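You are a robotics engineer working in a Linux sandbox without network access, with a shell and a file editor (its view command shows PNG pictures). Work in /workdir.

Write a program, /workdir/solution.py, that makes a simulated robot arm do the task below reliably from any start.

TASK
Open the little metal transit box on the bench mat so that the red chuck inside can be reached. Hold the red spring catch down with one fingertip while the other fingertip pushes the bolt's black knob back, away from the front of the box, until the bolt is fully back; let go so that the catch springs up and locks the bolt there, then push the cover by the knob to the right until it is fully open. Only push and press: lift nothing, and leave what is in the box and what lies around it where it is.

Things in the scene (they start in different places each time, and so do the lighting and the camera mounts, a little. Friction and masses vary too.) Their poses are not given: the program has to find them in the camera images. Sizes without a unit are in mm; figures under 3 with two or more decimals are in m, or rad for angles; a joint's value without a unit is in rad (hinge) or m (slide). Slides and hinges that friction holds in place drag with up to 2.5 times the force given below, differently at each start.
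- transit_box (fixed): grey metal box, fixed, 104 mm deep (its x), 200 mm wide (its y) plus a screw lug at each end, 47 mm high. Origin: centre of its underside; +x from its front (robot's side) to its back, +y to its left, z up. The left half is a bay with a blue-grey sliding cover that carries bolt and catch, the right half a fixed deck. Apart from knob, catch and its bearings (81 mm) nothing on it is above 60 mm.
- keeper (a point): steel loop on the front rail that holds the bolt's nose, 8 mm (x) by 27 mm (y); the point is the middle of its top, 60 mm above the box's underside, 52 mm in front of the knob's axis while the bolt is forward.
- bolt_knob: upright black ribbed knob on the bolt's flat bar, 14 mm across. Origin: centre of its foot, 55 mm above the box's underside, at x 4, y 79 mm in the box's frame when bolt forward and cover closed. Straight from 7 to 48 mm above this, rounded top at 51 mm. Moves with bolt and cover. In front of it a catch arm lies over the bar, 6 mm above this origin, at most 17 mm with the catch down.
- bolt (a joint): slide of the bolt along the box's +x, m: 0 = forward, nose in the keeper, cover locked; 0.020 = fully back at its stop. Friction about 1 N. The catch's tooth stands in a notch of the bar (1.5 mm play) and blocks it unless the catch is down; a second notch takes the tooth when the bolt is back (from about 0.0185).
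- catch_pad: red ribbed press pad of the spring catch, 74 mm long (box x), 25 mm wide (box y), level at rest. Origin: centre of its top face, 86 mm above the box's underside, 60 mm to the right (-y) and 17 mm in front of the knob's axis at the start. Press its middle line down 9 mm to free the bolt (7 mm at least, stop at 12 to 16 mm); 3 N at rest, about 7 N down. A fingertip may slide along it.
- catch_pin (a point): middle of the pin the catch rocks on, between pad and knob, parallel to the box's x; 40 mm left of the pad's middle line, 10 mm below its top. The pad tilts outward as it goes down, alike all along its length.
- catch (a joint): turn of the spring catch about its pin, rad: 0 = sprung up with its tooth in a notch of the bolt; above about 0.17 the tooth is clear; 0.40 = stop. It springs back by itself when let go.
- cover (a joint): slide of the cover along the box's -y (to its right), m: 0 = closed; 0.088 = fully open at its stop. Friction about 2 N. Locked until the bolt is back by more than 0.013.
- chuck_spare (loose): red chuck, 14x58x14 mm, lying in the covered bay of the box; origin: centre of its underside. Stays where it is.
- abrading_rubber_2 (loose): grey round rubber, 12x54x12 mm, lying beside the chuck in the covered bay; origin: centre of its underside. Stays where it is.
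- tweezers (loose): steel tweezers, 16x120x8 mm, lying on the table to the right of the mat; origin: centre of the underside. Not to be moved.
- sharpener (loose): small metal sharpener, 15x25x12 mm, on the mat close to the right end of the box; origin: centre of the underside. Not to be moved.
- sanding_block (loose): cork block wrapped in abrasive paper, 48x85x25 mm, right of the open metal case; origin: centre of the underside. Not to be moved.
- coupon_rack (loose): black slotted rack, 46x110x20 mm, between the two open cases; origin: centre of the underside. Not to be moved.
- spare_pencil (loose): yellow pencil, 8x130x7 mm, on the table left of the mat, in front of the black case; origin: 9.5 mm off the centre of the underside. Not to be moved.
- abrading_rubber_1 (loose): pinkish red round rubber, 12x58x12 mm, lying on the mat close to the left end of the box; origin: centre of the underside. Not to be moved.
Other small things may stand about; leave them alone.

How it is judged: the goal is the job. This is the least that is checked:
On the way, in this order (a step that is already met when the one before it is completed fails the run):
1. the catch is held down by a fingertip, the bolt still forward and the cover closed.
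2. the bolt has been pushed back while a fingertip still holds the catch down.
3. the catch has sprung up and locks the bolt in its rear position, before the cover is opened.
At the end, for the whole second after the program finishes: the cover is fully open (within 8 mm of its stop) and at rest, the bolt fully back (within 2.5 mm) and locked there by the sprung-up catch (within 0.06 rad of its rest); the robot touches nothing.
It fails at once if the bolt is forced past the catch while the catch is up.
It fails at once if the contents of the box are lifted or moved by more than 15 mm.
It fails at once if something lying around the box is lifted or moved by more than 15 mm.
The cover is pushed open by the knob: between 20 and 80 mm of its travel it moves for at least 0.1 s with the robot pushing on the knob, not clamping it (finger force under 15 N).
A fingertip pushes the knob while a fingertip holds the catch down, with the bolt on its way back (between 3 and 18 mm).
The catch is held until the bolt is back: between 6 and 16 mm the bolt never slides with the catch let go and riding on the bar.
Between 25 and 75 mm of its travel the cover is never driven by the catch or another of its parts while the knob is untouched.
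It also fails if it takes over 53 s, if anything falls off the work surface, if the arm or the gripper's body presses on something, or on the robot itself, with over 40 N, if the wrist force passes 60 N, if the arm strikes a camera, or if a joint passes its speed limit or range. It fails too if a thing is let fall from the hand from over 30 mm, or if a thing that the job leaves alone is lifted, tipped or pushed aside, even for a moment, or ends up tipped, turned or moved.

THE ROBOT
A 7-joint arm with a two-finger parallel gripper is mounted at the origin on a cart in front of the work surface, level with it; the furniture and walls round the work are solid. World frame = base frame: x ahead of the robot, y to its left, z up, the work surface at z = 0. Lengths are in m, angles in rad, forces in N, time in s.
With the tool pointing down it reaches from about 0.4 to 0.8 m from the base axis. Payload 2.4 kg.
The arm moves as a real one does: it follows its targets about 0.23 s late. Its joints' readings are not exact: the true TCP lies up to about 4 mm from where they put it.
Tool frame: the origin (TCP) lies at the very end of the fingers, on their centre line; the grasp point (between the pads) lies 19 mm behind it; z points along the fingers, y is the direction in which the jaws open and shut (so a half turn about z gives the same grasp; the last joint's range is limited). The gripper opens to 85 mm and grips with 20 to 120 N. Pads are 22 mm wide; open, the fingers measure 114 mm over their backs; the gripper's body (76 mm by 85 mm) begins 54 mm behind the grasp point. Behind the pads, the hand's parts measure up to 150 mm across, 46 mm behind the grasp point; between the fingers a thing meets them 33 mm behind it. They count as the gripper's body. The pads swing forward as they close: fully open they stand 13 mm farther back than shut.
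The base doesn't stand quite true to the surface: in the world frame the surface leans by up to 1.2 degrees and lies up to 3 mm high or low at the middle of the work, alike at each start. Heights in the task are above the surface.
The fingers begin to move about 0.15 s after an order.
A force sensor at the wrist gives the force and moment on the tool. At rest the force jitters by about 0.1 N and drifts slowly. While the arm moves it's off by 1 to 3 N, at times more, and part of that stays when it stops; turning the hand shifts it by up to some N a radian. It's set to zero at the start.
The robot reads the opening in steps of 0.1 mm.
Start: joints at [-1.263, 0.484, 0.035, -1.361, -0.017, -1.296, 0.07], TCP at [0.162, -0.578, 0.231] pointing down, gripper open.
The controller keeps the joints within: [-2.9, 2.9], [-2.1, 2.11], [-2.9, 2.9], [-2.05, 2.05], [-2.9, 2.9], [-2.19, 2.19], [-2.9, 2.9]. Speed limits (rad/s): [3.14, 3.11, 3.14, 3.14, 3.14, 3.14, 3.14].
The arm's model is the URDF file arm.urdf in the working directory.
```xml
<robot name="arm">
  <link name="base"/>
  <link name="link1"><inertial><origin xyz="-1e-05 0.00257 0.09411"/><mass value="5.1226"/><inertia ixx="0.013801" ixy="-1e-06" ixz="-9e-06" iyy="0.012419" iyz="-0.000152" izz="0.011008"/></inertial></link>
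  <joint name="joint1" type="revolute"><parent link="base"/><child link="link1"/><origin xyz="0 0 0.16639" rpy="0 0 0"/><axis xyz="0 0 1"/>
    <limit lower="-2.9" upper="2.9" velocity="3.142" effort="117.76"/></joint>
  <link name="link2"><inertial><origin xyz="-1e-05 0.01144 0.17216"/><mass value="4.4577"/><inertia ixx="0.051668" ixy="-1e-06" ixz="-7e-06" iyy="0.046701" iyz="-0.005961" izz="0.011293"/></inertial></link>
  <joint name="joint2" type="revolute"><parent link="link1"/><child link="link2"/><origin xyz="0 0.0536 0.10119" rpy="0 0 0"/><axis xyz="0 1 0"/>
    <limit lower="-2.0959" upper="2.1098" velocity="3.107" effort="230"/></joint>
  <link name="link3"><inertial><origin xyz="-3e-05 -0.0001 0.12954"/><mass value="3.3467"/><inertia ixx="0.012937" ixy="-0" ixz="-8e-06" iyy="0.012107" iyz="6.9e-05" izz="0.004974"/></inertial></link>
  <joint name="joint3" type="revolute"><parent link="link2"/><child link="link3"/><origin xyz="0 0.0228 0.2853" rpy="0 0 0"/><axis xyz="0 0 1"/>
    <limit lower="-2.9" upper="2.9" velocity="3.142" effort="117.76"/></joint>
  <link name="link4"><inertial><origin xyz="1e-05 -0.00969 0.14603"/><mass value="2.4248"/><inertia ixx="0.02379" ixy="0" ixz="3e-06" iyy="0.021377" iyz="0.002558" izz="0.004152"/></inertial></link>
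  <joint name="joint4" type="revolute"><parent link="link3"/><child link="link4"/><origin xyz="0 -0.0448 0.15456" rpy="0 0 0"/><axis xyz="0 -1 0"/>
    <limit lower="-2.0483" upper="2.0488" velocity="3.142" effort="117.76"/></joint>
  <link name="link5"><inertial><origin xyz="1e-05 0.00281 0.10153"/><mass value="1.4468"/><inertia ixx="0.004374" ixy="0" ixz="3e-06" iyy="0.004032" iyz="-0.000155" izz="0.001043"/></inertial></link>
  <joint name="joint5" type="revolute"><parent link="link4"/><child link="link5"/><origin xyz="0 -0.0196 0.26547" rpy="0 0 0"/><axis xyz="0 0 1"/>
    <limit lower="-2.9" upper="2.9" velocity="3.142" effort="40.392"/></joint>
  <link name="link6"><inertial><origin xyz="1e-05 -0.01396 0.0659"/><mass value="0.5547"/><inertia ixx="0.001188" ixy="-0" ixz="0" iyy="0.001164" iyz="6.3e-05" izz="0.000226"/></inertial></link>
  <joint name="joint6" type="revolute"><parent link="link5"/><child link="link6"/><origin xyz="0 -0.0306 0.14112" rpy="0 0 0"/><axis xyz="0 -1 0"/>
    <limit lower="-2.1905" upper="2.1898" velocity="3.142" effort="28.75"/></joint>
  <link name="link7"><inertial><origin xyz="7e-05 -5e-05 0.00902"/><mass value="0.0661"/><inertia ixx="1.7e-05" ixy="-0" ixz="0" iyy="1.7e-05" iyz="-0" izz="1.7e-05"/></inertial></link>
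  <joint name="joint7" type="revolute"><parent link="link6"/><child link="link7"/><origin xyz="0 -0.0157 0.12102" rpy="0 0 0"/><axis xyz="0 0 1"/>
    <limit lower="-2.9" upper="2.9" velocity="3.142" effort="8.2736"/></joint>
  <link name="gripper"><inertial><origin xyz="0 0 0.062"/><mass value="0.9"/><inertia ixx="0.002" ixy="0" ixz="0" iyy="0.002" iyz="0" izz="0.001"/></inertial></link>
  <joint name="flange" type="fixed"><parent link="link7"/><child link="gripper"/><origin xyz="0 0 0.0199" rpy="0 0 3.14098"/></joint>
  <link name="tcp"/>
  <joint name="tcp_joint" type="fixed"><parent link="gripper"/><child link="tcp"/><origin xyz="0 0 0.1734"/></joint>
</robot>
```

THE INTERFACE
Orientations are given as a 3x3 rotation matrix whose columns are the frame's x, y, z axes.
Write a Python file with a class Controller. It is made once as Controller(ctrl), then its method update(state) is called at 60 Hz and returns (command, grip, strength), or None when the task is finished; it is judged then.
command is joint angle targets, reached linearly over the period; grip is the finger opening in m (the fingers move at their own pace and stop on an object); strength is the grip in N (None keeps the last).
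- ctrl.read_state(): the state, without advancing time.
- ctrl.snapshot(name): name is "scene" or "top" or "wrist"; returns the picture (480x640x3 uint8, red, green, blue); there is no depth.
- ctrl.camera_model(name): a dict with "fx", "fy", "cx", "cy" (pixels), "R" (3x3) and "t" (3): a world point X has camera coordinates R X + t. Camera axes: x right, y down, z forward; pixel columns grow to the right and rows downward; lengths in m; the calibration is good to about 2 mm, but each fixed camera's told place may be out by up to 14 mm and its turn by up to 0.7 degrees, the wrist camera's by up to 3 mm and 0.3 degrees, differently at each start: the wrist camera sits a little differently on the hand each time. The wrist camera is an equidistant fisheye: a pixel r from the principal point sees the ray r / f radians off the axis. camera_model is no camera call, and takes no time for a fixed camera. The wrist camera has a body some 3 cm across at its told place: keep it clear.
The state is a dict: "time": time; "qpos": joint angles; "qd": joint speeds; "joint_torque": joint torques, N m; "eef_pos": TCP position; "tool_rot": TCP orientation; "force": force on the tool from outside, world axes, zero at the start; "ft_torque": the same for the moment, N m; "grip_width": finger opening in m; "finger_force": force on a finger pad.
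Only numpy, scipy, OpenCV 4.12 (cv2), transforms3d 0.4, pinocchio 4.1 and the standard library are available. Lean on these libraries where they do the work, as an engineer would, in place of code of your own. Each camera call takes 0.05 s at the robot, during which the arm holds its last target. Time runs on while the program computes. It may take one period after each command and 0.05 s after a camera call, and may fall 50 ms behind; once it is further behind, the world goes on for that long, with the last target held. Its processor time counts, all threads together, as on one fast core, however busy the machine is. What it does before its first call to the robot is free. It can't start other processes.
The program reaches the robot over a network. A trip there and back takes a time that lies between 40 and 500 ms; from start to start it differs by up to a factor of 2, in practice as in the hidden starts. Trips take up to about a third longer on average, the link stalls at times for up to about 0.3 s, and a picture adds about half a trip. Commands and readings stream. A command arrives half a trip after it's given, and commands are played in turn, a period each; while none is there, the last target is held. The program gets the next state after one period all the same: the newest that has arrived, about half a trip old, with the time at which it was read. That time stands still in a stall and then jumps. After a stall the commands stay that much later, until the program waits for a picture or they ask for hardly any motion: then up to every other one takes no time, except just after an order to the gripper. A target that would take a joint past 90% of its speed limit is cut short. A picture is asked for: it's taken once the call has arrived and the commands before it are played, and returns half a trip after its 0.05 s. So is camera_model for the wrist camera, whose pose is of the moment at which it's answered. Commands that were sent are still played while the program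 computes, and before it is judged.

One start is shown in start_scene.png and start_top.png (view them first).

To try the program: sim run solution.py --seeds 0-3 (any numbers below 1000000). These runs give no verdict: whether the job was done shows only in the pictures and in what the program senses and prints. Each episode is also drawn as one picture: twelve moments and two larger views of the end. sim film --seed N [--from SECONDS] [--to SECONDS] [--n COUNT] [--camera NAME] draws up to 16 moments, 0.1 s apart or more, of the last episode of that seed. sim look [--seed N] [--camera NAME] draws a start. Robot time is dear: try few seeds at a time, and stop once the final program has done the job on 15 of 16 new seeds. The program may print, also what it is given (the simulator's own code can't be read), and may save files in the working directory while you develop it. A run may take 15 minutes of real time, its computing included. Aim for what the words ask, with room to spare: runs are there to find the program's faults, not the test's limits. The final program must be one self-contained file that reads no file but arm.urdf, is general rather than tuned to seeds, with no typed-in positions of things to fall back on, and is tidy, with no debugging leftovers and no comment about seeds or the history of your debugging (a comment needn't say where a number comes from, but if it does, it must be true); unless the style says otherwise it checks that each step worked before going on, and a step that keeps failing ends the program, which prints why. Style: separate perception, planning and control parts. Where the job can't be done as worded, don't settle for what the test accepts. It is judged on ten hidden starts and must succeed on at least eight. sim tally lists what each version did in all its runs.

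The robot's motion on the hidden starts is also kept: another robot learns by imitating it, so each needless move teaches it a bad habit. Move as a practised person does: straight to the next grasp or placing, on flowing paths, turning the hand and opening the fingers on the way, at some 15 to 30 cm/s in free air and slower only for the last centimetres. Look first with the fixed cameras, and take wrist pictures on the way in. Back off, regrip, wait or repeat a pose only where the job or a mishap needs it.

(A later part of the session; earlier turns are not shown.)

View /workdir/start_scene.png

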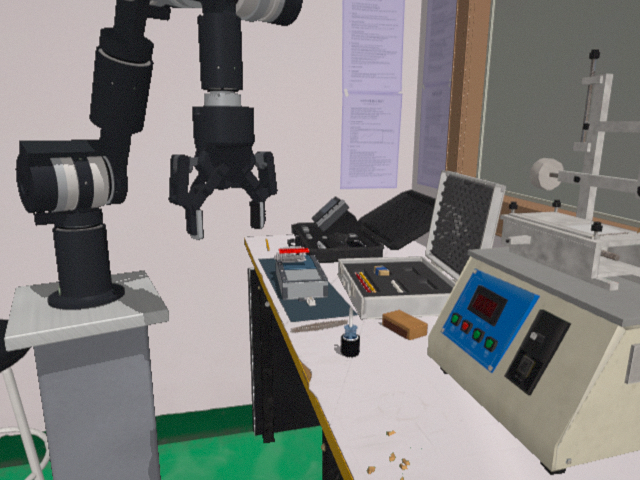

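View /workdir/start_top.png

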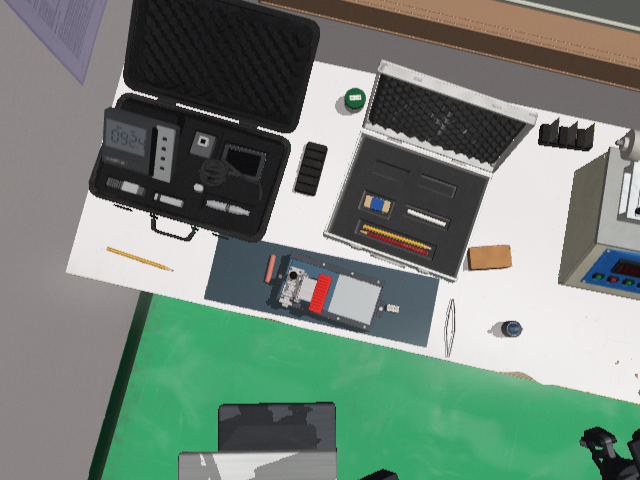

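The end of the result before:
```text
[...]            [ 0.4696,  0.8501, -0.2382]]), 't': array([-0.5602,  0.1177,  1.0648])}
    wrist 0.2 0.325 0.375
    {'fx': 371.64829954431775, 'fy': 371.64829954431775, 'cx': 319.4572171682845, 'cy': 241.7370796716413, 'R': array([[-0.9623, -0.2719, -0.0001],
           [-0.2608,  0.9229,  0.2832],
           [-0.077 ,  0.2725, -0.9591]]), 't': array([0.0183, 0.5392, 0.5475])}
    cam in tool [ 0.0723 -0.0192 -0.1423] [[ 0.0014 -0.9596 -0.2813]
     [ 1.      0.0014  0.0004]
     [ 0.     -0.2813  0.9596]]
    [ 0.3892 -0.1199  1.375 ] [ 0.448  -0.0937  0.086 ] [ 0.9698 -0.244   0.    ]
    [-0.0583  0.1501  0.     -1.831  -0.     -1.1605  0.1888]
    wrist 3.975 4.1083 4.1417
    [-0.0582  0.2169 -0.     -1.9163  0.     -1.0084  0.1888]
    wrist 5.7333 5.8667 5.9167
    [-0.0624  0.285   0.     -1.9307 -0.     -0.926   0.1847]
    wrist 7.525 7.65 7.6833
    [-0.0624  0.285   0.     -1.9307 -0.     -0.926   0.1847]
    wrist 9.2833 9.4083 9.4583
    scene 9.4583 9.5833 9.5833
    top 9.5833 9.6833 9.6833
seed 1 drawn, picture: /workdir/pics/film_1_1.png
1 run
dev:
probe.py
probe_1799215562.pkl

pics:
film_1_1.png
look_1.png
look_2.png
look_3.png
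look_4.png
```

```bash
cd /workdir; mv dev/probe_*.pkl dev/p1.pkl; python -c "
import cv2,numpy as np,pickle
p,l=pickle.load(open('dev/p1.pkl','rb'))
a=[x[1][...,::-1] for x in p[3:7]]
cv2.imwrite('/tmp/z.png',np.vstack([np.hstack(a[:2]),np.hstack(a[2:])]))
cv2.imwrite('/tmp/y.png',cv2.resize(a[1],None,fx=2.5,fy=2.5,interpolation=cv2.INTER_CUBIC))
for n,im,m,st in p:
  if n=='wrist':
    Rt=st['tool_rot'];Rw=m['R'];print(st['grip_width'],st['eef_pos'],Rt.T@(-Rw.T@m['t']-st['eef_pos']),(Rt.T@Rw.T).round(4).ravel())
"
```

View /tmp/z.png

View /tmp/y.png

View /workdir/pics/film_1_1.png

```text
0.08540999999999999 [ 0.16218652 -0.57721785  0.23030722] [ 0.07232252 -0.01922791 -0.14226261] [ 1.400e-03 -9.596e-01 -2.813e-01  1.000e+00  1.400e-03  4.000e-04
  1.000e-04 -2.813e-01  9.596e-01]
0.052 [ 0.43589092 -0.05981515  0.22599701] [ 0.07232196 -0.01922468 -0.14226321] [ 1.400e-03 -9.596e-01 -2.813e-01  1.000e+00  1.400e-03  4.000e-04
  0.000e+00 -2.813e-01  9.596e-01]
0.052 [ 0.43592372 -0.05976475  0.16604129] [ 0.07232052 -0.01922362 -0.14225867] [ 1.400e-03 -9.596e-01 -2.813e-01  1.000e+00  1.400e-03  4.000e-04
  0.000e+00 -2.813e-01  9.596e-01]
0.052 [ 0.44560519 -0.06220588  0.13102814] [ 0.07232203 -0.01922084 -0.14226178] [ 1.400e-03 -9.596e-01 -2.813e-01  1.000e+00  1.400e-03  4.000e-04
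  0.000e+00 -2.813e-01  9.596e-01]
0.08502 [ 0.44558634 -0.0621172   0.13098577] [ 0.07232209 -0.01922462 -0.14226286] [ 1.400e-03 -9.596e-01 -2.813e-01  1.000e+00  1.400e-03  4.000e-04
  0.000e+00 -2.813e-01  9.596e-01]
```

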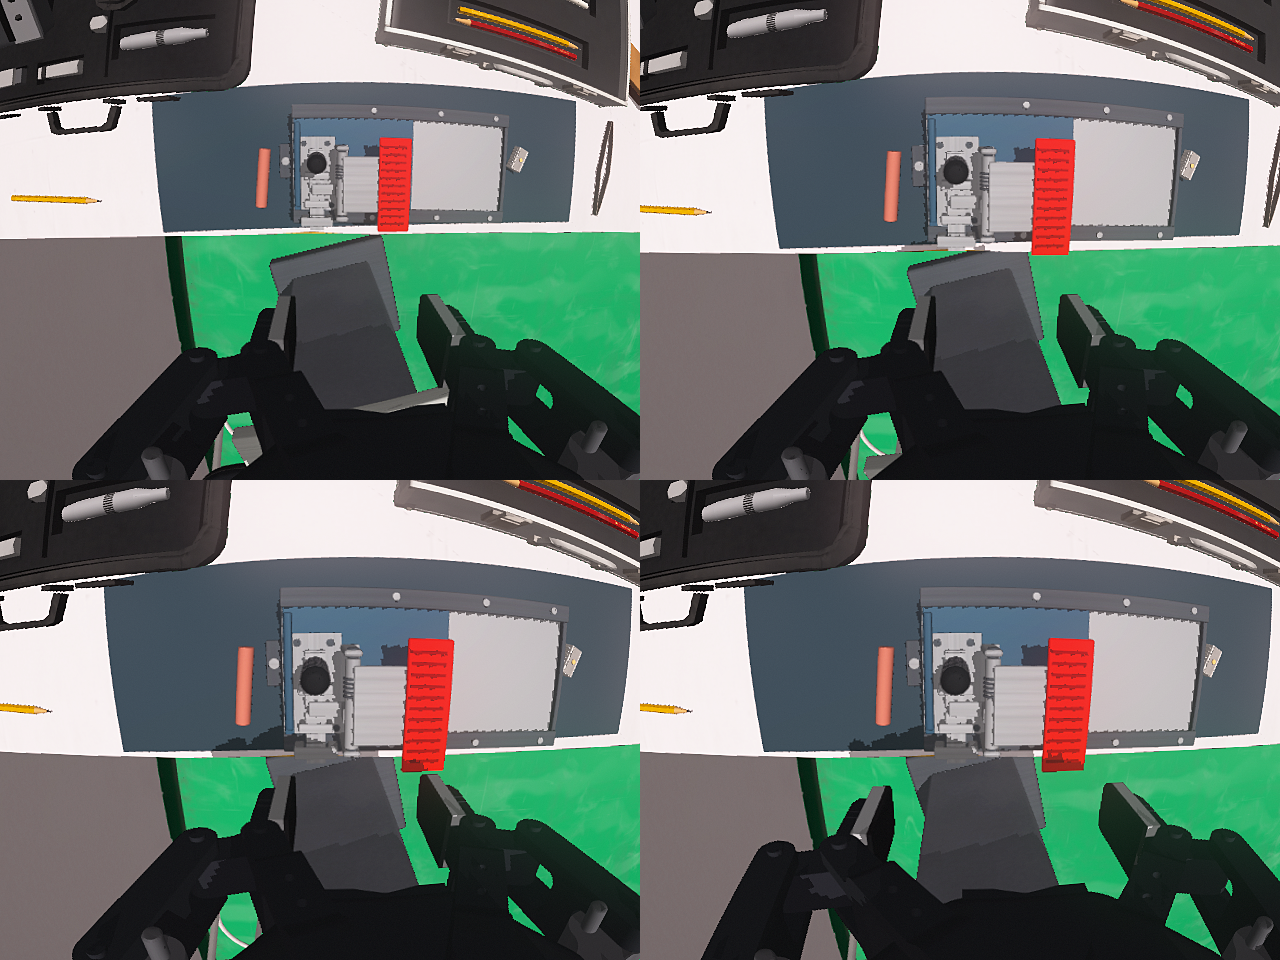

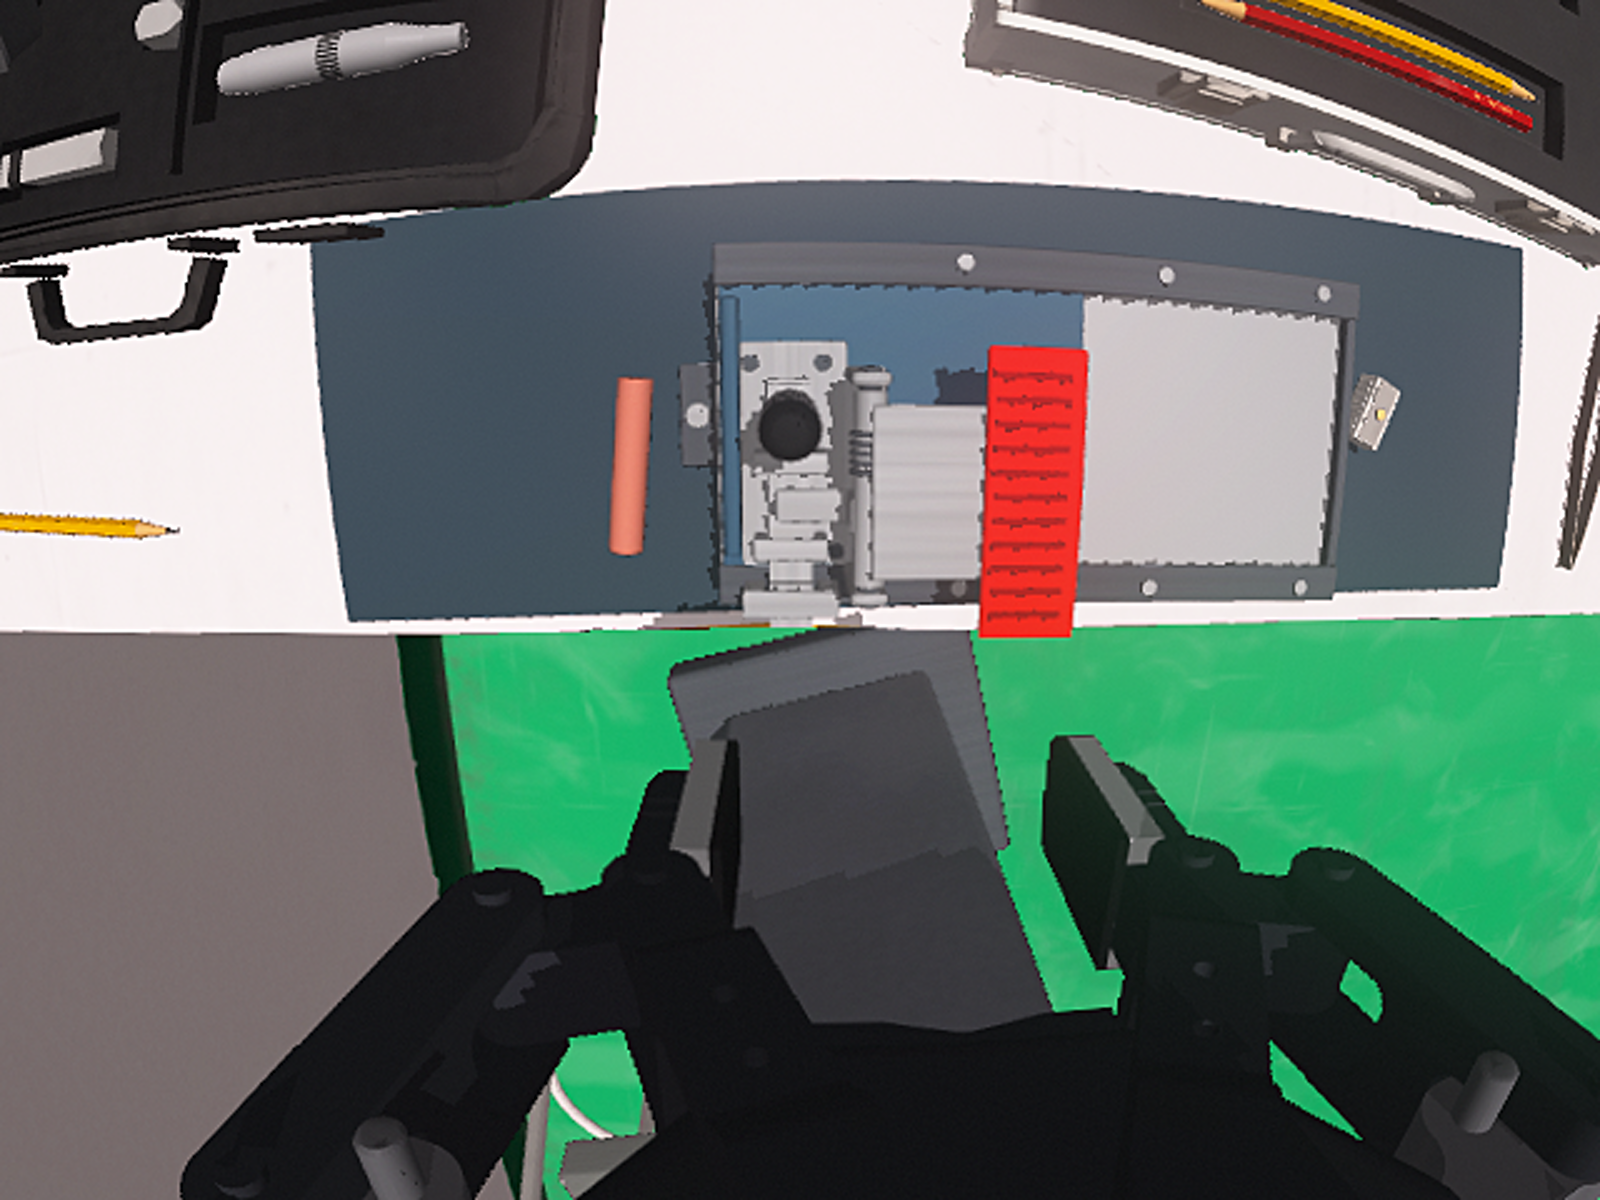

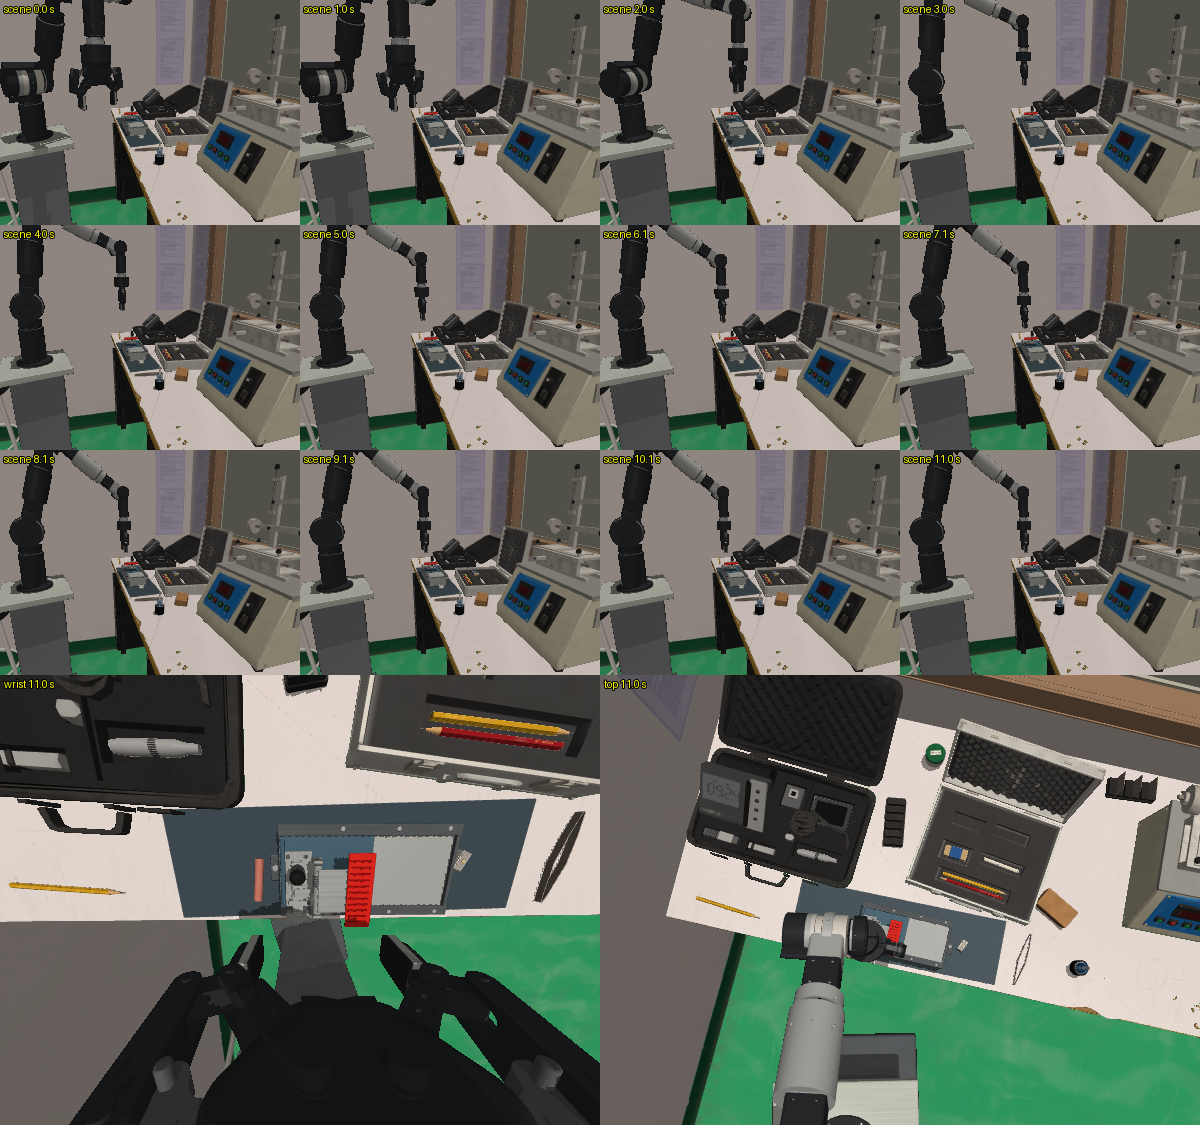

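```bash
cd /workdir; cat > dev/snap.py <<'E'
import pickle,time,numpy as np
class Controller:
    def __init__(s,c): s.c=c
    def update(s,st):
        o=[]
        for n in('top','wrist'):
            im=s.c.snapshot(n);o.append((n,im,s.c.camera_model(n),s.c.read_state()));print(n,o[-1][3]['time'])
        pickle.dump(o,open(f'dev/snap_{time.time_ns()}.pkl','wb'))
E
sim run dev/snap.py --seeds 2-7 | grep -v peaks; python -c "
import cv2,numpy as np,pickle,glob
np.set_printoptions(precision=4,suppress=True,linewidth=170)
p,l=pickle.load(open('dev/p1.pkl','rb'))
W=[p[2]]+[pickle.load(open(f,'rb'))[1] for f in sorted(glob.glob('dev/snap_*.pkl'))]
t=[]
for n,im,m,st in W:
    Rt=st['tool_rot'];Rw=m['R'];print(st['grip_width'],Rt.T@(-Rw.T@m['t']-st['eef_pos']),(Rt.T@Rw.T).round(4).ravel(),m['fx'],m['cx'],m['cy'])
    t.append(cv2.resize(np.hstack([im[285:385,180:280],im[285:385,440:540]])[...,::-1],None,fx=4,fy=4,interpolation=cv2.INTER_CUBIC))
cv2.imwrite('/tmp/z.png',np.vstack([np.hstack(t[i:i+2]) for i in(0,2,4)]))
for st,q in l[150:240:5]: print(round(st['time'],3),q[0].round(4),st['qpos'][0].round(4),st['eef_pos'],st['force'],st['grip_width'])
"
```

View /tmp/z.png

```text
seed 2: ran (1.69 s)
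  printed:
    top 0.2167
    wrist 0.3667
seed 3: ran (1.62 s)
  printed:
    top 0.1
    wrist 0.2917
seed 4: ran (1.58 s)
  printed:
    top 0.1
    wrist 0.2667
seed 5: ran (1.75 s)
  printed:
    top 0.0917
    wrist 0.425
seed 6: ran (1.63 s)
  printed:
    top 0.0917
    wrist 0.3167
seed 7: ran (1.68 s)
  printed:
    top 0.1083
    wrist 0.35
6 run
0.08540999999999999 [ 0.0723 -0.0192 -0.1423] [ 0.0014 -0.9596 -0.2813  1.      0.0014  0.0004  0.0001 -0.2813  0.9596] 371.64829954431775 319.4572171682845 241.7370796716413
0.08540999999999999 [ 0.0723 -0.0192 -0.1423] [ 0.0014 -0.9596 -0.2813  1.      0.0014  0.0004  0.0001 -0.2813  0.9596] 371.64829954431775 319.4572171682845 241.7370796716413
0.08540999999999999 [ 0.0723 -0.0192 -0.1423] [ 0.0014 -0.9596 -0.2813  1.      0.0014  0.0004  0.     -0.2813  0.9596] 371.64829954431775 319.4572171682845 241.7370796716413
0.08540999999999999 [ 0.0723 -0.0192 -0.1423] [ 0.0014 -0.9596 -0.2813  1.      0.0014  0.0004  0.     -0.2813  0.9596] 371.64829954431775 319.4572171682845 241.7370796716413
0.08540999999999999 [ 0.0723 -0.0192 -0.1423] [ 0.0014 -0.9596 -0.2813  1.      0.0014  0.0004  0.     -0.2813  0.9596] 371.64829954431775 319.4572171682845 241.7370796716413
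0.08540999999999999 [ 0.0723 -0.0192 -0.1423] [ 0.0014 -0.9596 -0.2813  1.      0.0014  0.0004  0.     -0.2813  0.9596] 371.64829954431775 319.4572171682845 241.7370796716413
0.08540999999999999 [ 0.0723 -0.0192 -0.1423] [ 0.0014 -0.9596 -0.2813  1.      0.0014  0.0004  0.     -0.2813  0.9596] 371.64829954431775 319.4572171682845 241.7370796716413
2.858 -0.0708 -0.1549 [ 0.442  -0.1025  0.2285] [ 2.589   4.2795 -0.7983] 0.052
2.958 -0.0632 -0.121 [ 0.4404 -0.0872  0.2278] [0.1085 3.3649 0.0363] 0.052
3.033 -0.0595 -0.1013 [ 0.4393 -0.0784  0.2274] [ 2.1509  3.6173 -0.1351] 0.052
3.125 -0.0583 -0.0837 [ 0.438  -0.0708  0.2269] [1.7298 3.5043 0.4944] 0.052
3.2 -0.0583 -0.074 [ 0.4373 -0.0666  0.2266] [ 2.3679  3.9555 -0.7839] 0.052
3.283 -0.0583 -0.0671 [ 0.4367 -0.0636  0.2263] [ 1.8985  4.1733 -0.3387] 0.052
3.367 -0.0583 -0.0632 [ 0.4363 -0.062   0.2261] [ 1.1911  3.8247 -0.2219] 0.052
3.45 -0.0583 -0.0612 [ 0.4361 -0.0611  0.226 ] [1.4545 4.0521 0.2762] 0.052
3.542 -0.0583 -0.0601 [ 0.436  -0.0606  0.226 ] [ 1.4341  3.8948 -0.3371] 0.052
3.625 -0.0583 -0.0595 [ 0.4359 -0.0604  0.226 ] [ 1.8291  3.885  -0.2386] 0.052
3.708 -0.0583 -0.0591 [ 0.4359 -0.0602  0.226 ] [ 1.7888  3.9764 -0.3043] 0.052
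3.783 -0.0583 -0.0589 [ 0.4359 -0.0601  0.226 ] [ 1.7405  4.0629 -0.1623] 0.052
3.875 -0.0583 -0.0586 [ 0.4359 -0.06    0.226 ] [ 1.6858  4.2077 -0.3049] 0.052
3.958 -0.0583 -0.0585 [ 0.4359 -0.0599  0.226 ] [ 1.5796  4.0855 -0.2291] 0.052
4.208 -0.0583 -0.0583 [ 0.4359 -0.0598  0.226 ] [ 1.7004  3.9824 -0.2395] 0.052
4.292 -0.0583 -0.0583 [ 0.4359 -0.0598  0.226 ] [ 1.6607  4.0777 -0.221 ] 0.052
4.367 -0.0583 -0.0583 [ 0.4359 -0.0598  0.2259] [1.7498 3.9092 0.1766] 0.052
4.467 -0.0583 -0.0583 [ 0.4363 -0.0598  0.2252] [1.621  3.9895 0.1101] 0.052
```

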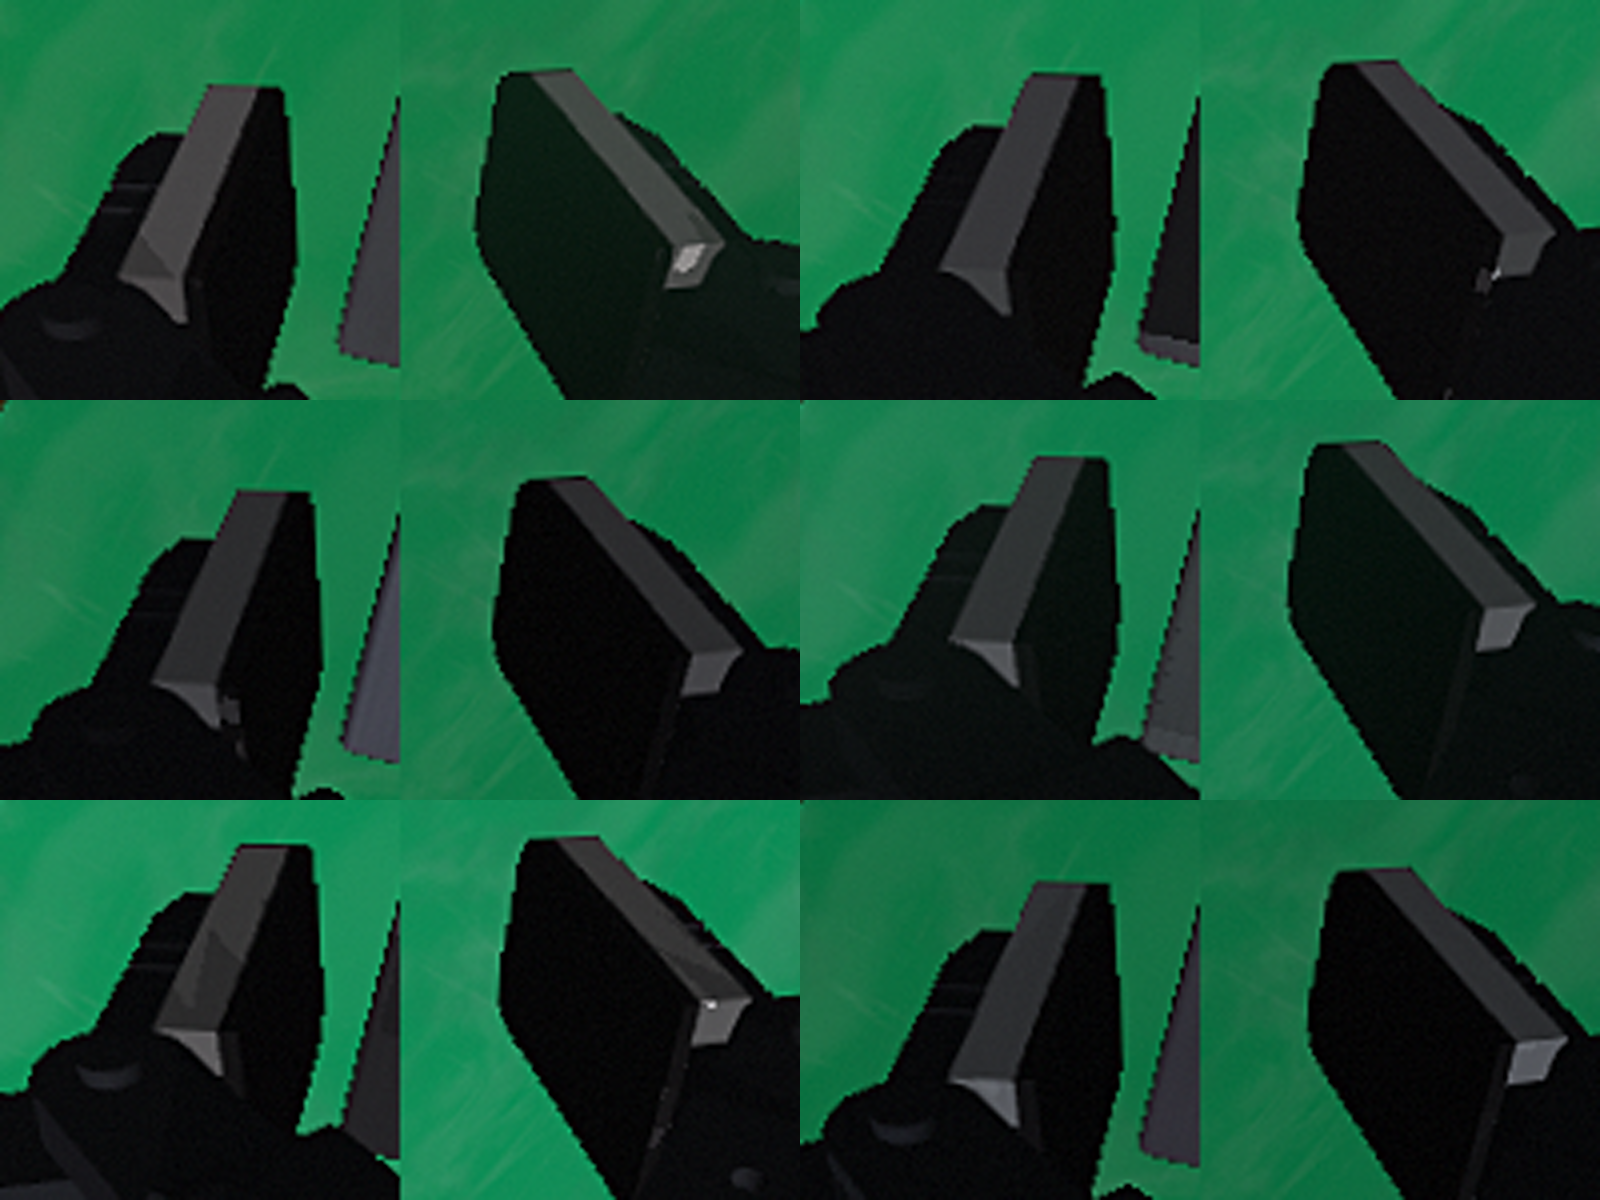

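```bash
cd /workdir; cat > dev/fit.py <<'E'
import cv2,numpy as np,pickle,glob,itertools,time
from scipy.spatial import ConvexHull
from scipy.optimize import least_squares
from scipy.spatial.transform import Rotation as Ro
np.set_printoptions(precision=2,suppress=True,linewidth=170)
def proj(m,P):
    c=P@m['R'].T+m['t'];r=np.hypot(c[:,0],c[:,1]);return c[:,:2]*(np.arctan2(r,c[:,2])/r)[:,None]*m['fx']+[m['cx'],m['cy']]
def flat(m,uv):
    a=(uv-[m['cx'],m['cy']])/m['fx'];r=np.linalg.norm(a,axis=1,keepdims=True);return a*np.tan(r)/r
def dist(m,P,e):
    c=P@m['R'].T+m['t'];q=ConvexHull(c[:,:2]/c[:,2:]).equations;return (e@q[:,:2].T+q[:,2]).max(1)*m['fx']
def cub(x,y,z): return np.array(list(itertools.product(x,y,z)))
def cross(f,l):
    o=[]
    for ax in(0,1):
        a,b=(f[:,:-1],f[:,1:]) if ax==0 else (f[:-1],f[1:])
        v,u=np.nonzero((a>l)!=(b>l));p=np.c_[u,v].astype(float);p[:,ax]+=(l-a[v,u])/(b[v,u]-a[v,u]);o.append(p)
    return np.vstack(o)
def back(w): return .0572-np.sqrt(.0575**2-(w/2-.0057)**2)
def fingers(w,th=.0075,hw=.011):
    return [cub((-hw,hw),(s*w/2,s*(w/2+th)),(-back(w),-back(w)-.037)) for s in(1,-1)]
p,l=pickle.load(open('dev/p1.pkl','rb'))
W=[p[2]]+[pickle.load(open(f,'rb'))[1] for f in sorted(glob.glob('dev/snap_*.pkl'))]
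def toolcam(m,st):
    return dict(m,R=m['R']@st['tool_rot'],t=m['R']@st['eef_pos']+m['t'])
if __name__=='__main__':
  T=[]
  for n,im,m,st in W:
    mt=toolcam(m,st);w=st['grip_width'];i=im.astype(np.float32);g=i[...,1]-i[...,0]
    E=[]
    for F in fingers(w):
        uv=proj(mt,F[::2]);lo=uv.min(0).astype(int)-[14,14];hi=uv.max(0).astype(int)+[14,14]
        r=g[lo[1]:hi[1],lo[0]:hi[0]];e=flat(m,cross(r,(np.percentile(r,85)+np.percentile(r,10))/2)+lo);E.append(e)
    def res(x,ex=False):
        return np.concatenate([dist(mt,F+x[:3]*1e-3,e) for F,e in zip(fingers(w,*(x[3:]*1e-3)),E)])
    x=np.zeros(3)
    for s in(3,1,.4): x=least_squares(res,x,loss='cauchy',f_scale=s,diff_step=None).x
    r=res(x);y=least_squares(res,np.r_[x,7.5,11],loss='cauchy',f_scale=.4).x
    print(x,np.mean(abs(r)<.7),np.median(abs(r)),y,np.median(abs(res(y))))
    big=cv2.resize(im[...,::-1],None,fx=6,fy=6,interpolation=cv2.INTER_CUBIC)
    for F in fingers(w):
        for u in proj(mt,F+x*1e-3): cv2.circle(big,tuple(((u+.5)*6).astype(int)),3,(0,0,255),-1)
    T.append(np.hstack([big[285*6:365*6,210*6:270*6],big[285*6:365*6,445*6:510*6]]))
  cv2.imwrite('/tmp/z.png',np.vstack([np.hstack(T[:2]),np.hstack(T[2:4])]))
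  # pad
  def knob(r=.007):
    a=np.linspace(0,2*np.pi,24,endpoint=False)
    return np.vstack([np.c_[rr*np.cos(a),rr*np.sin(a),np.full(24,z)] for rr,z in((r,.007),(r,.048),(.004,.051))])+[.017,.06,-.031]
  for n,im,m,st in p[3:7]:
    i=im.astype(np.float32);red=(i[...,0]-i[...,1:].max(2))
    k=(red>100).astype(np.uint8);n,l,stt,_=cv2.connectedComponentsWithStats(k);b=1+np.argmax(stt[1:,4])
    mask=cv2.morphologyEx((l==b).astype(np.uint8),cv2.MORPH_CLOSE,np.ones((7,7)))
    band=cv2.dilate(mask,np.ones((5,5)))-cv2.erode(mask,np.ones((5,5)))
    e=cross(red,np.median(red[l==b])/2);e=e[band[e[:,1].round().astype(int),e[:,0].round().astype(int)]>0];e=flat(m,e)
    for th in(3,4,5,6,8):
        def pose(x,P): return P@Ro.from_euler('z',x[3],degrees=True).as_matrix().T+x[:3]*1e-3
        f=lambda x:dist(m,pose(x,cub((-.037,.037),(-.0125,.0125),(0,-th*1e-3))),e)
        x=np.array([470,-94,86,-14.])
        for s in(5,.5): x=least_squares(f,x,loss='cauchy',f_scale=s).x
        v=i.max(2);uv=proj(m,pose(x,knob()));lo=uv.min(0).astype(int)-6;hi=uv.max(0).astype(int)+6
        ek=flat(m,cross(v[lo[1]:hi[1],lo[0]:hi[0]],80)+lo)
        fk=lambda y:dist(m,pose(x,knob(y[2]*1e-3)+np.r_[y[:2]*1e-3,0]),ek)
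        y=least_squares(fk,[0,0,7],loss='cauchy',f_scale=.5).x
        print(th,x,np.median(abs(f(x))).round(3),y,np.median(abs(fk(y))).round(3))
    print()
  cv2.imwrite('/tmp/y.png',cv2.resize(p[5][1][140:310,280:470,::-1],None,fx=7,fy=7,interpolation=cv2.INTER_CUBIC))
E
python dev/fit.py
```

View /tmp/z.png

View /tmp/y.png

```text
[-1.97 -3.14 -0.43] 0.4679245283018868 0.9133954596081042 [-1.06 -3.12 -0.35  7.49 10.03] 0.49572297737245585
[-0.73 -1.04 -1.22] 0.47619047619047616 0.7789600944527217 [ 0.2  -0.99 -1.12  7.49 10.01] 0.417979863560272
[-3.23 -0.68  0.16] 0.5461538461538461 0.5405849765171011 [-2.35 -0.66  0.26  7.6  10.05] 0.4056977424546713
[ 0.59 -1.1   2.31] 0.45422535211267606 1.1853821341486193 [ 0.46 -1.03  2.56  8.9   9.86] 0.48916260654397936
[ 1.32 -0.34  1.08] 0.422680412371134 0.967628809294201 [ 2.02 -0.36  1.25  7.55 10.15] 0.4846117527171854
[-1.19 -0.22 -2.12] 0.5615384615384615 0.5519764061924479 [-0.14 -0.18 -2.02  7.54  9.9 ] 0.42343847208892293
[-0.86 -1.91 -0.88] 0.43820224719101125 0.9330119005731883 [-0.01 -1.88 -0.77  7.52 10.06] 0.5922437477959208
3 [ 460.27 -106.58   83.65  -13.84] 0.156 [0.36 1.11 7.06] 0.132
4 [ 460.16 -106.76   83.06  -13.85] 0.224 [0.36 1.32 7.08] 0.132
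5 [ 460.06 -106.96   82.35  -13.87] 0.285 [0.34 1.55 7.09] 0.132
6 [ 459.94 -107.73   78.93  -13.88] 0.199 [0.01 2.37 7.19] 0.138
8 [ 459.72 -108.82   74.27  -13.87] 0.141 [-0.36  3.52  7.32] 0.141

3 [ 460.23 -106.83   83.36  -13.85] 0.216 [0.24 1.33 6.98] 0.357
4 [ 460.09 -107.49   81.14  -13.86] 0.182 [0.01 2.03 7.06] 0.358
5 [ 459.94 -108.2    78.71  -13.86] 0.134 [-0.25  2.79  7.15] 0.35
6 [ 459.8  -108.77   76.83  -13.86] 0.128 [-0.42  3.4   7.22] 0.359
8 [ 459.51 -109.95   72.95  -13.87] 0.11 [-0.82  4.63  7.35] 0.406

3 [ 459.91 -107.05   82.84  -13.83] 0.261 [0.27 1.61 7.06] 0.295
4 [ 459.54 -107.95   80.11  -13.84] 0.151 [-0.05  2.61  7.18] 0.275
5 [ 459.22 -108.62   78.12  -13.85] 0.128 [-0.24  3.35  7.27] 0.288
6 [ 458.91 -109.27   76.22  -13.85] 0.12 [-0.43  4.05  7.34] 0.274
8 [ 458.3  -110.51   72.59  -13.86] 0.116 [-0.76  5.42  7.5 ] 0.46

3 [ 459.92 -107.13   82.63  -13.83] 0.211 [0.25 1.7  7.08] 0.278
4 [ 459.57 -107.93   80.19  -13.85] 0.144 [-0.04  2.61  7.2 ] 0.277
5 [ 459.24 -108.63   78.12  -13.86] 0.115 [-0.24  3.38  7.28] 0.301
6 [ 458.93 -109.27   76.25  -13.86] 0.108 [-0.43  4.07  7.35] 0.27
8 [ 458.32 -110.51   72.66  -13.87] 0.104 [-3.07 -0.14  9.26] 4.446
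```

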